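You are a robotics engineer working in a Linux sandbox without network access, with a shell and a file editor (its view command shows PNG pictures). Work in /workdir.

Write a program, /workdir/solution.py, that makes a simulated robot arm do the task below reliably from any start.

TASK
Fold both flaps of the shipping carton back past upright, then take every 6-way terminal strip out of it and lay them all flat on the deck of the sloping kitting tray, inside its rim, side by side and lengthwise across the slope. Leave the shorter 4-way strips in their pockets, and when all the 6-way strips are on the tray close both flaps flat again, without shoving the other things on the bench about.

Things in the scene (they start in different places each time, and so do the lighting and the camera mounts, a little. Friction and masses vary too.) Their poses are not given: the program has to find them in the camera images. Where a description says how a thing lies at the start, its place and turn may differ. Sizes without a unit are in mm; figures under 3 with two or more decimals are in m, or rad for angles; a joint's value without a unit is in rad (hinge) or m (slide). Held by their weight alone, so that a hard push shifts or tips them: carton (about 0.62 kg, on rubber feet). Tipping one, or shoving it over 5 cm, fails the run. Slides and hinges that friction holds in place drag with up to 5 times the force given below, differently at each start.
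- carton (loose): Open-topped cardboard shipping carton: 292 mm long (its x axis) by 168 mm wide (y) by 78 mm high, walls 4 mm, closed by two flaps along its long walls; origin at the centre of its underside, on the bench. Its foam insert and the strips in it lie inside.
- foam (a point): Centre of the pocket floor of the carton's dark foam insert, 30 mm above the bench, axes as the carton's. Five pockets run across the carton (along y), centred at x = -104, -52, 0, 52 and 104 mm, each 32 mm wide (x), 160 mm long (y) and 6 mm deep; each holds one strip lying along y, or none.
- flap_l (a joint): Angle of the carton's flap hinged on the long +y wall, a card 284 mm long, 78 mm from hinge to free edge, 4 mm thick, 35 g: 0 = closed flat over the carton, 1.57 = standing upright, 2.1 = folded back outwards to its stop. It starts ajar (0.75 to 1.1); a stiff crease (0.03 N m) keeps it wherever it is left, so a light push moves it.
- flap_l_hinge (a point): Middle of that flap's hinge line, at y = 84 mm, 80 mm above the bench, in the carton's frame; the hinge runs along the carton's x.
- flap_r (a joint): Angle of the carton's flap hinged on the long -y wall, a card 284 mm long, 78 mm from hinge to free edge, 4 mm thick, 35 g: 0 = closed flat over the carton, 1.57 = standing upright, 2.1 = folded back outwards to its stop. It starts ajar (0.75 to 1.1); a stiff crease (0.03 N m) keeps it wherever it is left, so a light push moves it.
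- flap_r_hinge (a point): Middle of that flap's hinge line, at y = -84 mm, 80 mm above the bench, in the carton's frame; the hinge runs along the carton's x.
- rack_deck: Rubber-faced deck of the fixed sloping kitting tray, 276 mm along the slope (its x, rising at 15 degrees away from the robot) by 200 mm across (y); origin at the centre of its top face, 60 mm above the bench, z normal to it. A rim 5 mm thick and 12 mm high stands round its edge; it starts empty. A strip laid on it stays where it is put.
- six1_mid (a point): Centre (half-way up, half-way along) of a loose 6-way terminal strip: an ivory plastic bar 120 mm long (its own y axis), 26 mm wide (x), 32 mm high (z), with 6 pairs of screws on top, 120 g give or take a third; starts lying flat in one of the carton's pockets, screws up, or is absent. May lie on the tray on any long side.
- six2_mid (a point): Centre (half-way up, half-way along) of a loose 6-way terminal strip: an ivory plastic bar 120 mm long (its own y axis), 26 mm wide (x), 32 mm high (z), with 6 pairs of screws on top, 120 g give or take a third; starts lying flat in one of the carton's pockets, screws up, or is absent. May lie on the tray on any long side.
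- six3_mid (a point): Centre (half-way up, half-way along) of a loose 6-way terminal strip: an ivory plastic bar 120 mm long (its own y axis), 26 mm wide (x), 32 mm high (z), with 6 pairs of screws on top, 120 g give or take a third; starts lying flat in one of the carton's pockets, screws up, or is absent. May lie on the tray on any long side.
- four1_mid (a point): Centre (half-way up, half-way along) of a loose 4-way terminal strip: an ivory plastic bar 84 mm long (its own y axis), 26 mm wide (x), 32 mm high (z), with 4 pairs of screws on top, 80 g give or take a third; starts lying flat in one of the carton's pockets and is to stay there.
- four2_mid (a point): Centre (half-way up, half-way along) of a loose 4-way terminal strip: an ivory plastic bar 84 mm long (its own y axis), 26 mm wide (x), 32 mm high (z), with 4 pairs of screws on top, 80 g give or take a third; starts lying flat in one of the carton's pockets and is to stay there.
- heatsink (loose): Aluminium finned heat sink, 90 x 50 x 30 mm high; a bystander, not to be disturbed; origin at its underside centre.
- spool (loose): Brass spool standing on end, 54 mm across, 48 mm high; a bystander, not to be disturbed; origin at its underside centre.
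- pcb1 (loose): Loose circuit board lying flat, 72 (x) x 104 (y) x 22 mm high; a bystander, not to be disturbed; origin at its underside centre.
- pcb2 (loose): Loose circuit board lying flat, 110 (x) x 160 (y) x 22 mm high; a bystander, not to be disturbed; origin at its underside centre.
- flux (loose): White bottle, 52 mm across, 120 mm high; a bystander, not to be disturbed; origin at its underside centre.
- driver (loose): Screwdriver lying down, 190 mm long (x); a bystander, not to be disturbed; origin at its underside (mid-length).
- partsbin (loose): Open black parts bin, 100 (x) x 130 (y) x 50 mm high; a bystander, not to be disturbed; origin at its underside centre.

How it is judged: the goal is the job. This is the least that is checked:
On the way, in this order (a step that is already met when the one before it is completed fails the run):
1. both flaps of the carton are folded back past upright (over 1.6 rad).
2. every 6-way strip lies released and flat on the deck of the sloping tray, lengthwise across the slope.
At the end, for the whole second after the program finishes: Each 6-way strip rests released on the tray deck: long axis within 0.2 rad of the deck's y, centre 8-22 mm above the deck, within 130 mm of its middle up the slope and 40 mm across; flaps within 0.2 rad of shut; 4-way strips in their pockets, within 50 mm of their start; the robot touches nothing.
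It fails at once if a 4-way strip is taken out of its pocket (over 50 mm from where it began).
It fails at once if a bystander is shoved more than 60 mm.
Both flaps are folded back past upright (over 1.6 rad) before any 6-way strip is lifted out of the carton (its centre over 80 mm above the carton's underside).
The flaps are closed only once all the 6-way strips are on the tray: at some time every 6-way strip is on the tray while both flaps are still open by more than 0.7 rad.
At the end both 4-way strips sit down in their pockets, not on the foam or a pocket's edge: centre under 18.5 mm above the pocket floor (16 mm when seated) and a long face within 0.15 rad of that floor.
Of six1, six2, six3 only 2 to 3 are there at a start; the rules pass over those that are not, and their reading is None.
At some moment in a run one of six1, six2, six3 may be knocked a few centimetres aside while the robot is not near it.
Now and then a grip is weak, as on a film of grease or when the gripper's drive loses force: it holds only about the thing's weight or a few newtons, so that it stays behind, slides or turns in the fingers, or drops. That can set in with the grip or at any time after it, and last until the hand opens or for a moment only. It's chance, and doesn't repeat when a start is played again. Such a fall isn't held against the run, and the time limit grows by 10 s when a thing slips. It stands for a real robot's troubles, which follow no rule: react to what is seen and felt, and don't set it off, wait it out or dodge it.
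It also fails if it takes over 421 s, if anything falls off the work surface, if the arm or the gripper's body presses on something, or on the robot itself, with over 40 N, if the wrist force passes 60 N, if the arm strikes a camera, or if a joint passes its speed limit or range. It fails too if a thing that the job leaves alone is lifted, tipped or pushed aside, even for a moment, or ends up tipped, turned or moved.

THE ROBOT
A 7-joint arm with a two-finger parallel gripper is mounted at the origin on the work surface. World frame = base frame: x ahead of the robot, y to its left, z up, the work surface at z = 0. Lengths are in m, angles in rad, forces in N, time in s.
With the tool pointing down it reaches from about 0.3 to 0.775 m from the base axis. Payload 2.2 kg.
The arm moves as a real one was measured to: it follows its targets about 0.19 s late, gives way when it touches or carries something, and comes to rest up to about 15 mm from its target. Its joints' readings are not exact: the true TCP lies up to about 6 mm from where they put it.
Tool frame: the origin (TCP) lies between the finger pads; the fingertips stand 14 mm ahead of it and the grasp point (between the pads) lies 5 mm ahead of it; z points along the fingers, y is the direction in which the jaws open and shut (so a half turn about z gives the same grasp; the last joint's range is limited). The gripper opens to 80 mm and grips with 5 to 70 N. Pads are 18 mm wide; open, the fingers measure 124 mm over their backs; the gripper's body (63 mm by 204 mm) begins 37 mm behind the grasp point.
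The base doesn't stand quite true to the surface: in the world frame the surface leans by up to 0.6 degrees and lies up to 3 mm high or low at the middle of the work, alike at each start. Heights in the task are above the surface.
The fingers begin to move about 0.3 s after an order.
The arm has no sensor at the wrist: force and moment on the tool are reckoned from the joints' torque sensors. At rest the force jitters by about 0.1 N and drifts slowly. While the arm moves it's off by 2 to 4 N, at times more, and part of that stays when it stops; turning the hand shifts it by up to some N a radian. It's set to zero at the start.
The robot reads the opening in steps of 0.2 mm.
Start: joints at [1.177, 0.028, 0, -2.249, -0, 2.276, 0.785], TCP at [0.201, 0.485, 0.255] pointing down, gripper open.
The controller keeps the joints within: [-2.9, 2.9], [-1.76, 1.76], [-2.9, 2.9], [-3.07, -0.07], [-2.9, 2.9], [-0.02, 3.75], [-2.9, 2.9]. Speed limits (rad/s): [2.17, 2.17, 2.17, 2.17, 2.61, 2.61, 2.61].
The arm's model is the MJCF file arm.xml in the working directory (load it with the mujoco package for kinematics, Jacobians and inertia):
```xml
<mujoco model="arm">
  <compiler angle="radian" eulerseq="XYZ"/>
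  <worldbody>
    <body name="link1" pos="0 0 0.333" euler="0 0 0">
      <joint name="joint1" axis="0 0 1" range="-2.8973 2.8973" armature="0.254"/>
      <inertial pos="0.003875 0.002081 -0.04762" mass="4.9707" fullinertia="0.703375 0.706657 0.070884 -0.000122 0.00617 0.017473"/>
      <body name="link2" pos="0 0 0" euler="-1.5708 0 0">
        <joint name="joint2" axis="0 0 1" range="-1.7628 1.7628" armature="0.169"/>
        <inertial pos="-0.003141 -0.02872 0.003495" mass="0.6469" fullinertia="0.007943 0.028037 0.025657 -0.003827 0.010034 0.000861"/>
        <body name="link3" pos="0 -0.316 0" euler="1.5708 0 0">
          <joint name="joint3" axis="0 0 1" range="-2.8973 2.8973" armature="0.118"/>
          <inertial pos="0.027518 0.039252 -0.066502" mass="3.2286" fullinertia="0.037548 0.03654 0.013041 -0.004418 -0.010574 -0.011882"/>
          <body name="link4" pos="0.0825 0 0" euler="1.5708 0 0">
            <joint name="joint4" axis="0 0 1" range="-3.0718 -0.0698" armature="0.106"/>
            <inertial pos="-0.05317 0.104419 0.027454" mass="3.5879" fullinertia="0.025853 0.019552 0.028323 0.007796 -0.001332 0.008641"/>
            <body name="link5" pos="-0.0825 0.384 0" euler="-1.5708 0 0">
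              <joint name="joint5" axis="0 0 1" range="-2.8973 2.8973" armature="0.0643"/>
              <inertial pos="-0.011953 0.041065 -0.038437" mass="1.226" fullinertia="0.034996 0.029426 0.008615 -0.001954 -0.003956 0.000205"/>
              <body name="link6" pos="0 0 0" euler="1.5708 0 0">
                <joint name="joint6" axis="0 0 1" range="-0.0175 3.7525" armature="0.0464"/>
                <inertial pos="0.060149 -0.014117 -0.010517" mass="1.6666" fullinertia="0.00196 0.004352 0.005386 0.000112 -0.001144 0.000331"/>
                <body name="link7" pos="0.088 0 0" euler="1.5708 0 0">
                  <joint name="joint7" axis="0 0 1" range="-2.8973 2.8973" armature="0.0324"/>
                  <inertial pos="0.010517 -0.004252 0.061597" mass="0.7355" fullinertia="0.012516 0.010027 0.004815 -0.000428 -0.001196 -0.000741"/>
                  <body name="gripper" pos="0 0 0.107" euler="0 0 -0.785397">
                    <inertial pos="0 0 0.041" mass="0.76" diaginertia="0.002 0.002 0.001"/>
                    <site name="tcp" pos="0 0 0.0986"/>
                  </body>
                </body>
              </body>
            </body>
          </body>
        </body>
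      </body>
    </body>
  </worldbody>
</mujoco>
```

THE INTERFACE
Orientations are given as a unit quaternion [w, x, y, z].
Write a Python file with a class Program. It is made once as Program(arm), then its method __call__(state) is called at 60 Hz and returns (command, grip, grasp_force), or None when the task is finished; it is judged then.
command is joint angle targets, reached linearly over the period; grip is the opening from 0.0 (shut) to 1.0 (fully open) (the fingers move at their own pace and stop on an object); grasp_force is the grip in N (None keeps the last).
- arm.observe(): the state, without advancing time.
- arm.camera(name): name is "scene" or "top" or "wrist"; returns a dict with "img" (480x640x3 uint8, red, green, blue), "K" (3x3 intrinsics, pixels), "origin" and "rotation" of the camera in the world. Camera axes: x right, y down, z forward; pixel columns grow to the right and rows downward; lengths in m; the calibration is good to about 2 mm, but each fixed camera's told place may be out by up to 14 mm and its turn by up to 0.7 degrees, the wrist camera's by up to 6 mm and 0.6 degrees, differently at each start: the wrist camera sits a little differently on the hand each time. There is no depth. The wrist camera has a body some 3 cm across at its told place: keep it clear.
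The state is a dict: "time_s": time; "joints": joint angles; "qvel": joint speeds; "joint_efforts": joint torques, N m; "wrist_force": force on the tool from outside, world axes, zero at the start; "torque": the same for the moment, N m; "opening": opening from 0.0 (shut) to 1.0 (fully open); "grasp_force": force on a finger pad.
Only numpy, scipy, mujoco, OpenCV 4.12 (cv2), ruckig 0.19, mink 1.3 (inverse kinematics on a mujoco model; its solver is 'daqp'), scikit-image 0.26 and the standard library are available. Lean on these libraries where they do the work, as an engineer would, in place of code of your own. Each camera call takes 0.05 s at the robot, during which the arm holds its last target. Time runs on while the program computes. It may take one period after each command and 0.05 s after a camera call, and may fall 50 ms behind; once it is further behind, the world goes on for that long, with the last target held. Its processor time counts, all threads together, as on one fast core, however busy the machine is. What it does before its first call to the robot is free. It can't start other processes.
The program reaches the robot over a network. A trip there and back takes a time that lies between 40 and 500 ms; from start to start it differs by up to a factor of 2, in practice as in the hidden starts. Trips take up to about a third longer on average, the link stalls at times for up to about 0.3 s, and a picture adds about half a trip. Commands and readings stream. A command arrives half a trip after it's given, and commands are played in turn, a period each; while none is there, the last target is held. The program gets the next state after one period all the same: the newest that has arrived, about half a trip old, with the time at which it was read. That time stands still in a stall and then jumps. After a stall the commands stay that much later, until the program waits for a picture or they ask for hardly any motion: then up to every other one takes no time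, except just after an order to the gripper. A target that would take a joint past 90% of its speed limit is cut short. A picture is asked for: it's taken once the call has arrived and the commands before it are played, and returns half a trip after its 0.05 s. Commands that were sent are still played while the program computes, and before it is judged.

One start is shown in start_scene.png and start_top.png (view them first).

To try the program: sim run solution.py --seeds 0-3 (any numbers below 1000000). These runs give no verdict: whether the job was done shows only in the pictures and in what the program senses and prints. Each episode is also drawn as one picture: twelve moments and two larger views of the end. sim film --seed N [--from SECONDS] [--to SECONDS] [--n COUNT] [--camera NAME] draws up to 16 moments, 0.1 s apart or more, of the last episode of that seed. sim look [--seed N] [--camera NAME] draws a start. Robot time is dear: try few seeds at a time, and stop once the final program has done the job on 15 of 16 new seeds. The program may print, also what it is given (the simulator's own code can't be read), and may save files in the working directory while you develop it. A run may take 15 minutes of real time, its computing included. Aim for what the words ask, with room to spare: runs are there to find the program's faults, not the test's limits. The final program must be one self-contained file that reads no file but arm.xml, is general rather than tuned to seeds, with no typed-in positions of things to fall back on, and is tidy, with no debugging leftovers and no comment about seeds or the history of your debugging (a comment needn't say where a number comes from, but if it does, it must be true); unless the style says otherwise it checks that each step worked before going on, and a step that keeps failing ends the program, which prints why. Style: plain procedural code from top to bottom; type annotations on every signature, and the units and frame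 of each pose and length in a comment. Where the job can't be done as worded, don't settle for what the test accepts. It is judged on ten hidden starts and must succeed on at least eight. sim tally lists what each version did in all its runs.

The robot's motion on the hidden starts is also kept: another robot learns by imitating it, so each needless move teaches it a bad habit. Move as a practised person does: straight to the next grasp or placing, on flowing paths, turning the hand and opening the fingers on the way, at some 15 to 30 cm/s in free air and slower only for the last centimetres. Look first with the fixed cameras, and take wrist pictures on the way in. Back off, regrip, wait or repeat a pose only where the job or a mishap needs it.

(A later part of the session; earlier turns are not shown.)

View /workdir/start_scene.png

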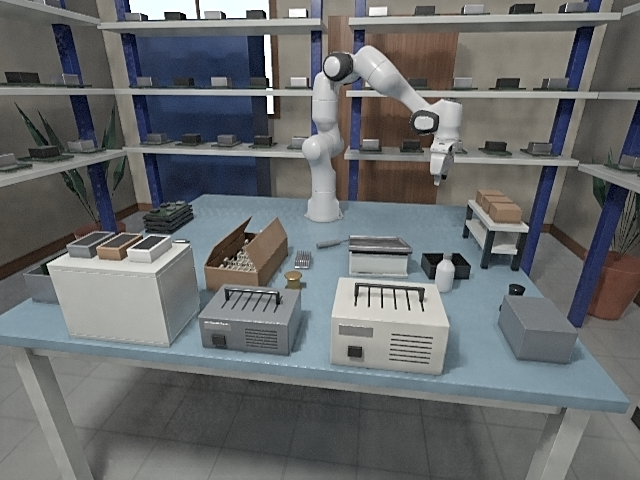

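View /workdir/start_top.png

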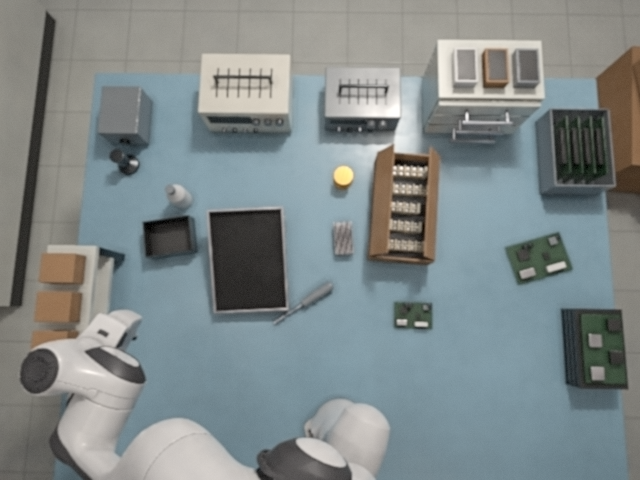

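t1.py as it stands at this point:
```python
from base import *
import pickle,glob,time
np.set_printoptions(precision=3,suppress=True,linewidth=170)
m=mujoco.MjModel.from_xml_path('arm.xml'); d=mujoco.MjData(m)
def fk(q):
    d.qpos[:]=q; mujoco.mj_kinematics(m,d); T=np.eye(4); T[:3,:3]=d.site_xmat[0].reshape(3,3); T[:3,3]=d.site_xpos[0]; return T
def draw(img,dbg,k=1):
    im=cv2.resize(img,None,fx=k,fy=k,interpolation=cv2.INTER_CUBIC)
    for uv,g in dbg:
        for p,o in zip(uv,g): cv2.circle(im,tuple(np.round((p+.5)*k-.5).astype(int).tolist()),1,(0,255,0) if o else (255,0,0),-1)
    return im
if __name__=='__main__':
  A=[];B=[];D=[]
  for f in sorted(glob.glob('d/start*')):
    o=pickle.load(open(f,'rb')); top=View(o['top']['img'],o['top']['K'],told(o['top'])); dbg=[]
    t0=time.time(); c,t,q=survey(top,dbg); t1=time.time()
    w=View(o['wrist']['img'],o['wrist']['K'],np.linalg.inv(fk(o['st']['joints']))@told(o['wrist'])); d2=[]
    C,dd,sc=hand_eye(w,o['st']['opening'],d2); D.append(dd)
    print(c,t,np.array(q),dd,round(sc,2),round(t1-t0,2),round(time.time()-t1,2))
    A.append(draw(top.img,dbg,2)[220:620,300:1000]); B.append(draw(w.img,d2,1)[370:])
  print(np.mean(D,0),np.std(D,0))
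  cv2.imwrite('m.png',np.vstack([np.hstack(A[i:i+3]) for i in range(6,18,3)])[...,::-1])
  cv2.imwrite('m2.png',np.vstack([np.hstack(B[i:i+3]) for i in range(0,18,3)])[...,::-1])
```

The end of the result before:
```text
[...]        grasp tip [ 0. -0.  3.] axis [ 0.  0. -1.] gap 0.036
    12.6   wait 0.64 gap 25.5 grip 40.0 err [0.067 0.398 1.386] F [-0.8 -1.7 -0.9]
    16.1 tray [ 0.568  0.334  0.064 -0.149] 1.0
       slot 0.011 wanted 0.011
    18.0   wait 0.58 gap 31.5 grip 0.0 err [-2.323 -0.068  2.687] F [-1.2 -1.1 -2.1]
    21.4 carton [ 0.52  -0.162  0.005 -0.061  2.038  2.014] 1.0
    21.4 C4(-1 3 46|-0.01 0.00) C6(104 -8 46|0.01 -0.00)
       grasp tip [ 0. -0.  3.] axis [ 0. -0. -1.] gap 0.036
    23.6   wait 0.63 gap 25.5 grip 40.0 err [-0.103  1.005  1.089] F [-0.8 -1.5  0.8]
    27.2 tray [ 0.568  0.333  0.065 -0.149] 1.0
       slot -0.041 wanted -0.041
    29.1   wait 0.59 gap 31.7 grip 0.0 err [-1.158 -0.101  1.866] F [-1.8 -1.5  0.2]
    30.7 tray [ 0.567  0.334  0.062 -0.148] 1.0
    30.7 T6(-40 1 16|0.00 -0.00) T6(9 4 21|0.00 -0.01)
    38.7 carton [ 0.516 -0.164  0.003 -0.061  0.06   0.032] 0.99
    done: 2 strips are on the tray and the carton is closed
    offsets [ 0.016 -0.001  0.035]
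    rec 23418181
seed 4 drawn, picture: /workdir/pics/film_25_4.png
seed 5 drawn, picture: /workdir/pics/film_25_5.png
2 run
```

View /workdir/pics/film_25_4.png

```bash
cd /workdir; cat > show.py <<'E'
import sys,pickle,numpy as np,cv2,solution as S,viz
R=pickle.load(open(f'd/run_{sys.argv[1]}.pkl','rb')); t0,t1=map(float,sys.argv[2:4]) if len(sys.argv)>3 else (1,1e9); mask=len(sys.argv)>4
ims={}
for k,t,d in R['ev']:
    if k=='move' or not t0<=t<=t1: continue
    v=S.View(**d[0]); key=round(t,1)
    if key not in ims:
        ims[key]=v.img.copy() if not mask else np.dstack([S.ivory(v)*255]*3).astype(np.uint8); cv2.putText(ims[key],str(key),(5,20),0,.7,(255,0,0),2)
    im=ims[key]
    if k=='strips': viz.wire(im,v,[S.box(p,*s) for p,s in d[4]],(0,255,0))
    if k=='tray': viz.wire(im,v,[S.box(S.deck_pose(d[1])@S.pose(z=.012),.266,.19,0)]+v.hand[2:],(255,0,0))
    if k=='carton': viz.wire(im,v,S.carton_boxes(d[1])[2::3],(0,0,255))
L=list(ims.values()); n=4 if len(L)>9 else 3; L+=[L[0]*0]*(-len(L)%n)
M=np.vstack([np.hstack(L[i:i+n]) for i in range(0,len(L),n)]); cv2.imwrite('m.png',cv2.resize(M,None,fx=3/n,fy=3/n,interpolation=cv2.INTER_AREA)[...,::-1])
E
cat > tr.py <<'E'
import sys,pickle,numpy as np
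from t1 import fk
R=pickle.load(open(f'd/run_{sys.argv[1]}.pkl','rb')); t0,t1=map(float,sys.argv[2:4]); n=int(sys.argv[4])
for s,c,T in R['log'][::n]:
    if t0<=s['time_s']<=t1: print('%.2f'%s['time_s'],(T[:3,3]*1e3).round(1),(fk(s['joints'])[:3,3]*1e3).round(1),'gap %.1f/%.0f grip %.1f'%(s['opening']*80,c[1]*80,s['grasp_force']),s['wrist_force'].round(1))
E
python show.py 23432492; python tr.py 23432492 19.5 23.2 4;  python tr.py 23418181 5.5 7.2 4
```

View /workdir/m.png

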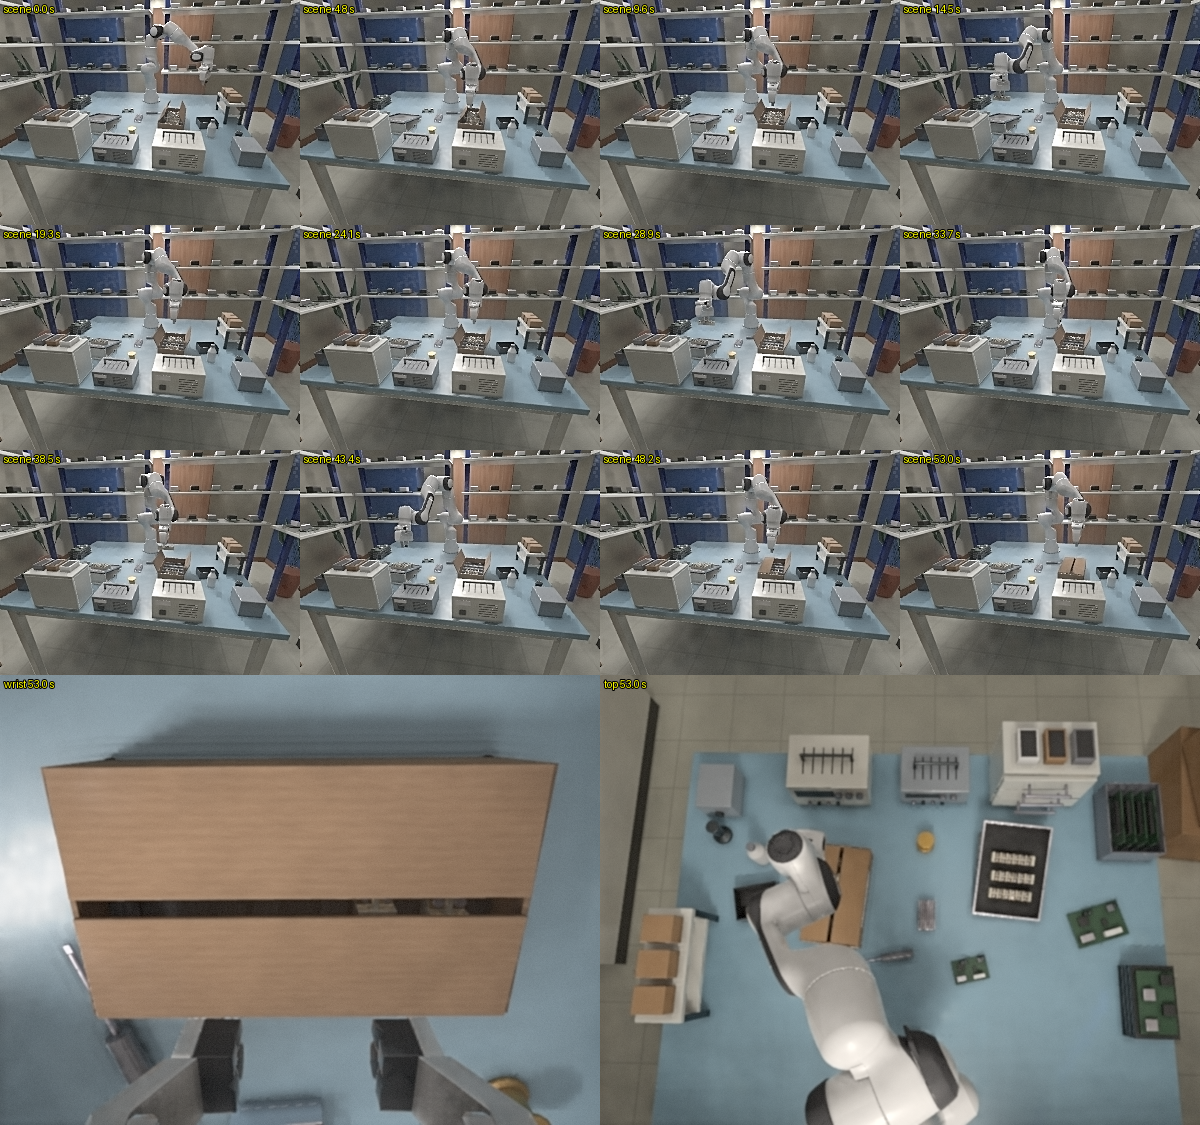

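```text
19.52 [459.8 241.8 209.8] [460.3 240.3 210.2] gap 36.6/36 grip 0.0 [ 2.2 -0.5 -0.8]
19.59 [459.8 241.9 208.4] [460.3 240.3 210.2] gap 36.6/36 grip 0.0 [ 2.3 -0.3 -0.9]
19.65 [460.1 242.2 203.9] [460.3 240.3 210.2] gap 36.6/36 grip 0.0 [ 2.2 -0.3 -0.8]
19.73 [460.6 242.7 194.9] [460.3 240.3 210.2] gap 36.6/36 grip 0.0 [ 2.2 -0.3 -0.7]
19.79 [461.4 243.5 181.5] [460.3 240.3 210.2] gap 36.6/36 grip 0.0 [ 2.2 -0.3 -0.7]
19.87 [462.3 244.4 165. ] [460.3 240.3 210.2] gap 36.6/36 grip 0.0 [ 2.1 -0.3 -0.8]
19.92 [463.1 245.2 147.3] [460.3 240.3 210.2] gap 36.6/36 grip 0.0 [ 2.  -0.1 -0.5]
19.99 [463.6 245.7 130.1] [460.1 240.2 209.4] gap 36.6/36 grip 0.0 [ 2.5  0.  -0.6]
20.06 [463.9 246.  114.9] [460.4 240.4 206.8] gap 36.3/36 grip 0.0 [ 2.1 -1.2  0.4]
20.12 [464.  246.  102.9] [461.6 241.1 201.8] gap 36.1/36 grip 0.0 [1.7 0.9 2.1]
20.19 [464.  246.   94.3] [463.5 242.4 190.1] gap 36.1/36 grip 0.0 [ 1.9 -0.8  2.2]
20.27 [464.  246.   88.2] [464.8 243.5 173. ] gap 36.1/36 grip 0.0 [ 2.6 -0.   1.7]
20.32 [464.  246.   83.4] [465.4 244.  159.6] gap 36.1/36 grip 0.0 [ 2.9 -0.6  1.4]
20.40 [464.  246.   78.7] [465.7 244.6 136.6] gap 36.1/36 grip 0.0 [ 3.9  1.5 -0. ]
20.46 [464. 246.  74.] [465.2 244.6 121.4] gap 36.1/36 grip 0.0 [3.2 1.5 1.5]
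20.52 [464.  246.   69.4] [464.1 244.3 106.6] gap 36.1/36 grip 0.0 [ 1.7 -0.3 -1. ]
20.60 [464.  246.   65.3] [463.4 244.1  94.5] gap 36.1/36 grip 0.0 [ 2.6 -0.5 -0.3]
20.67 [464.  246.   62.1] [463.3 244.1  87.4] gap 36.1/36 grip 0.0 [ 1.7  0.6 -0.4]
20.73 [464. 246.  60.] [463.5 244.3  83.2] gap 36.1/36 grip 0.0 [1.3 0.1 0.6]
20.80 [464.  246.   59.1] [464.  244.7  78.9] gap 36.1/0 grip 0.0 [ 1.9 -0.4  1.3]
20.87 [464.  246.   58.8] [464.4 244.9  75.5] gap 36.1/0 grip 0.0 [ 1.9 -0.1  1.9]
20.93 [464.  246.   58.8] [464.6 245.1  72. ] gap 36.1/0 grip 0.0 [1.2 0.6 1. ]
21.00 [464.  246.   58.8] [464.6 245.1  68.4] gap 36.1/0 grip 0.0 [-0.1  1.7  1.2]
21.07 [464.  246.   58.8] [464.4 245.1  65. ] gap 36.1/0 grip 0.0 [-0.6  0.4  1.6]
21.10 [464.  246.   58.8] [464.3 245.1  63.6] gap 36.1/0 grip 0.0 [-0.8  1.5  2. ]
21.20 [464.  246.   58.8] [464.  245.   60.9] gap 36.1/0 grip 0.0 [0.6 0.5 2. ]
21.27 [464.  246.   58.8] [464.  245.   60.2] gap 36.1/0 grip 0.0 [0.6 0.2 2.1]
21.33 [464.  246.   58.8] [464.1 245.   60.1] gap 36.1/0 grip 0.0 [0.4 0.1 2. ]
21.38 [464.  246.   58.8] [464.2 245.1  60.2] gap 35.8/0 grip 0.0 [0.4 0.2 1.9]
21.47 [464.  246.   58.8] [464.4 245.2  60.3] gap 29.8/0 grip 0.4 [0.2 0.2 2.5]
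21.53 [464.  246.   58.8] [464.3 245.4  60.4] gap 25.5/0 grip 40.0 [-1.3 -1.7  5. ]
21.59 [464.  246.   59.1] [464.3 245.4  60.3] gap 25.5/0 grip 40.0 [-1.5 -0.7  4.6]
21.67 [464.  246.   61.2] [464.3 245.4  60.4] gap 25.5/0 grip 40.0 [-1.6 -0.7  4.7]
21.73 [464.  246.   66.7] [464.3 245.4  60.4] gap 25.7/0 grip 16.9 [-0.5  0.   2.9]
21.80 [464.  246.   76.9] [464.3 245.4  60.4] gap 25.7/0 grip 4.4 [-0.5  0.6  2.4]
21.87 [464.  246.   91.3] [464.3 245.4  60.3] gap 25.7/0 grip 4.0 [-0.6  0.7  2.4]
21.93 [464.  246.  108.4] [464.3 245.4  60.4] gap 25.7/0 grip 4.0 [-0.6  0.6  2.4]
21.97 [464.  246.1 126.3] [464.3 245.4  60.3] gap 25.7/0 grip 4.0 [-0.5  0.6  2.5]
22.03 [464.  246.1 144.3] [464.4 245.4  60.5] gap 25.7/0 grip 4.0 [-0.1  0.9  1.3]
22.12 [464.  245.6 161.8] [464.4 245.5  63.2] gap 25.7/0 grip 4.0 [ 0.5  0.4 -1. ]
22.19 [464.4 243.1 177.4] [464.5 245.4  69.9] gap 25.7/0 grip 4.0 [ 1.2  1.  -1.9]
22.27 [465.2 237.1 189.2] [464.7 245.2  83.5] gap 20.2/0 grip 0.0 [ 3.7  1.2 -3.1]
22.30 [466.3 229.4 195.3] [465.1 245.2  91.4] gap 13.5/0 grip 0.0 [ 1.5  1.  -2.4]
22.40 [467.2 223.3 197.9] [466.4 245.4 119.3] gap 1.7/0 grip 0.0 [ 3.1  1.  -0.2]
22.46 [467.6 220.5 198.6] [466.7 245.3 136.7] gap 0.5/0 grip 0.0 [ 1.4  0.5 -0.8]
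22.53 [467.6 220.5 198.7] [466.2 244.6 158.4] gap 0.5/36 grip 0.0 [ 2.7  0.9 -1. ]
22.59 [467.5 220.7 198.8] [465.9 243.4 173.8] gap 0.5/36 grip 0.0 [1.6 1.  0.2]
22.67 [467.4 222.4 199.7] [466.9 239.4 190. ] gap 0.5/36 grip 0.0 [2.4 1.8 0.9]
22.73 [467.1 226.3 201.7] [468.4 234.2 198. ] gap 0.5/36 grip 0.0 [2.7 1.5 0.8]
22.80 [466.7 231.8 204.5] [469.4 226.6 202.5] gap 0.5/36 grip 0.0 [2.  1.3 0.7]
22.86 [466.3 237.1 207.2] [469.4 221.9 202.9] gap 0.5/36 grip 0.0 [ 2.3 -1.1 -0.5]
22.93 [466.  240.8 209.1] [468.9 219.  201.8] gap 0.5/36 grip 0.0 [ 3.9  0.3 -0.9]
22.98 [465.9 242.2 209.9] [468.4 218.4 201.1] gap 0.5/36 grip 0.0 [ 3.4 -0.1 -0.7]
23.07 [465.9 242.5 210. ] [468.1 218.8 201.1] gap 0.5/36 grip 0.0 [ 4.  -0.   0.3]
5.53 [ 517.9 -167.   192.8] [ 513.4 -150.4  288.3] gap 36.1/36 grip 0.0 [ 1.6 -1.7  0.8]
5.59 [ 518.2 -168.6  175.2] [ 513.5 -150.5  287. ] gap 36.1/36 grip 0.0 [ 1.6 -2.4  0.9]
5.66 [ 518.3 -170.   159.1] [ 514.5 -151.   282.8] gap 36.1/36 grip 0.0 [ 0.  -2.1  1.6]
5.72 [ 518.2 -172.4  146.6] [ 515.8 -152.4  274.1] gap 36.1/36 grip 0.0 [ 1.4 -0.9  3.6]
5.79 [ 518.  -176.6  139.5] [ 517.  -154.7  260.8] gap 36.1/36 grip 0.0 [-1.7 -2.1  1.1]
5.86 [ 517.6 -182.4  138. ] [ 517.9 -157.8  244.2] gap 36.1/36 grip 0.0 [0.3 0.  2.1]
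5.93 [ 517.1 -189.4  140.4] [ 518.6 -161.5  223.5] gap 36.1/36 grip 0.0 [ 0.4 -0.1  1.2]
6.00 [ 516.7 -196.7  144.5] [ 519.2 -164.6  204.7] gap 36.1/36 grip 0.0 [ 0.5 -0.   1.8]
6.07 [ 516.2 -204.2  148.6] [ 519.6 -167.   186. ] gap 36.1/36 grip 0.0 [ 2.  -3.2  0.9]
6.12 [ 515.7 -212.1  152. ] [ 519.8 -168.4  170.3] gap 36.1/36 grip 0.0 [ 0.2 -1.  -0.5]
6.17 [ 515.1 -220.2  154.6] [ 519.6 -169.6  158.3] gap 36.1/36 grip 0.0 [-0.6 -1.2 -0.1]
6.26 [ 514.6 -228.6  156.2] [ 518.5 -172.3  142.9] gap 36.1/36 grip 0.0 [ 0.6 -0.4 -2.3]
6.32 [ 514.  -237.1  156.8] [ 517.  -175.4  136.8] gap 36.1/36 grip 0.0 [-0.1 -0.1 -1. ]
6.39 [ 513.5 -245.5  156.4] [ 516.5 -181.7  135.5] gap 36.1/36 grip 0.0 [-0.   1.3 -1.5]
6.46 [ 513.  -253.1  155.2] [ 516.5 -187.8  138.7] gap 36.1/36 grip 2.2 [-1.3  5.9  2.3]
6.53 [ 512.6 -259.1  153.8] [ 516.3 -193.3  143.6] gap 36.1/36 grip 0.7 [ 0.2  2.3 -0.1]
6.58 [ 512.4 -263.   152.6] [ 516.  -198.6  147. ] gap 36.1/36 grip 0.8 [-1.2  1.  -0.2]
6.64 [ 512.3 -264.8  152. ] [ 515.5 -206.7  151. ] gap 36.1/36 grip 1.0 [-0.4  0.2  0.9]
6.72 [ 512.2 -265.3  151.7] [ 514.9 -217.8  155.2] gap 36.1/36 grip 0.5 [ 0.3 -0.9  0.7]
6.79 [ 512.2 -265.4  151.7] [ 514.2 -227.1  157.5] gap 36.1/36 grip 0.5 [ 1.4 -0.1 -0.9]
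6.87 [ 512.2 -265.4  151.7] [ 513.6 -237.3  158.2] gap 36.1/36 grip 0.5 [-1.3  0.2 -0.3]
6.93 [ 512.3 -264.8  151.6] [ 513.3 -245.8  157.7] gap 36.1/36 grip 0.7 [-0.2  1.   0.3]
6.97 [ 512.4 -262.1  151.3] [ 513.  -250.5  157. ] gap 36.1/36 grip 0.7 [-0.5  1.5  0.2]
7.07 [ 512.9 -255.5  150.4] [ 512.5 -258.3  155.1] gap 36.1/36 grip 0.6 [-0.5 -0.3  0.2]
7.12 [ 513.6 -244.3  148.9] [ 512.4 -261.1  154.1] gap 36.1/36 grip 0.6 [ 0.2 -1.1  0.8]
7.20 [ 514.6 -229.2  146.8] [ 512.4 -262.7  153.4] gap 36.1/36 grip 0.6 [-0.8 -1.3  0.7]
```

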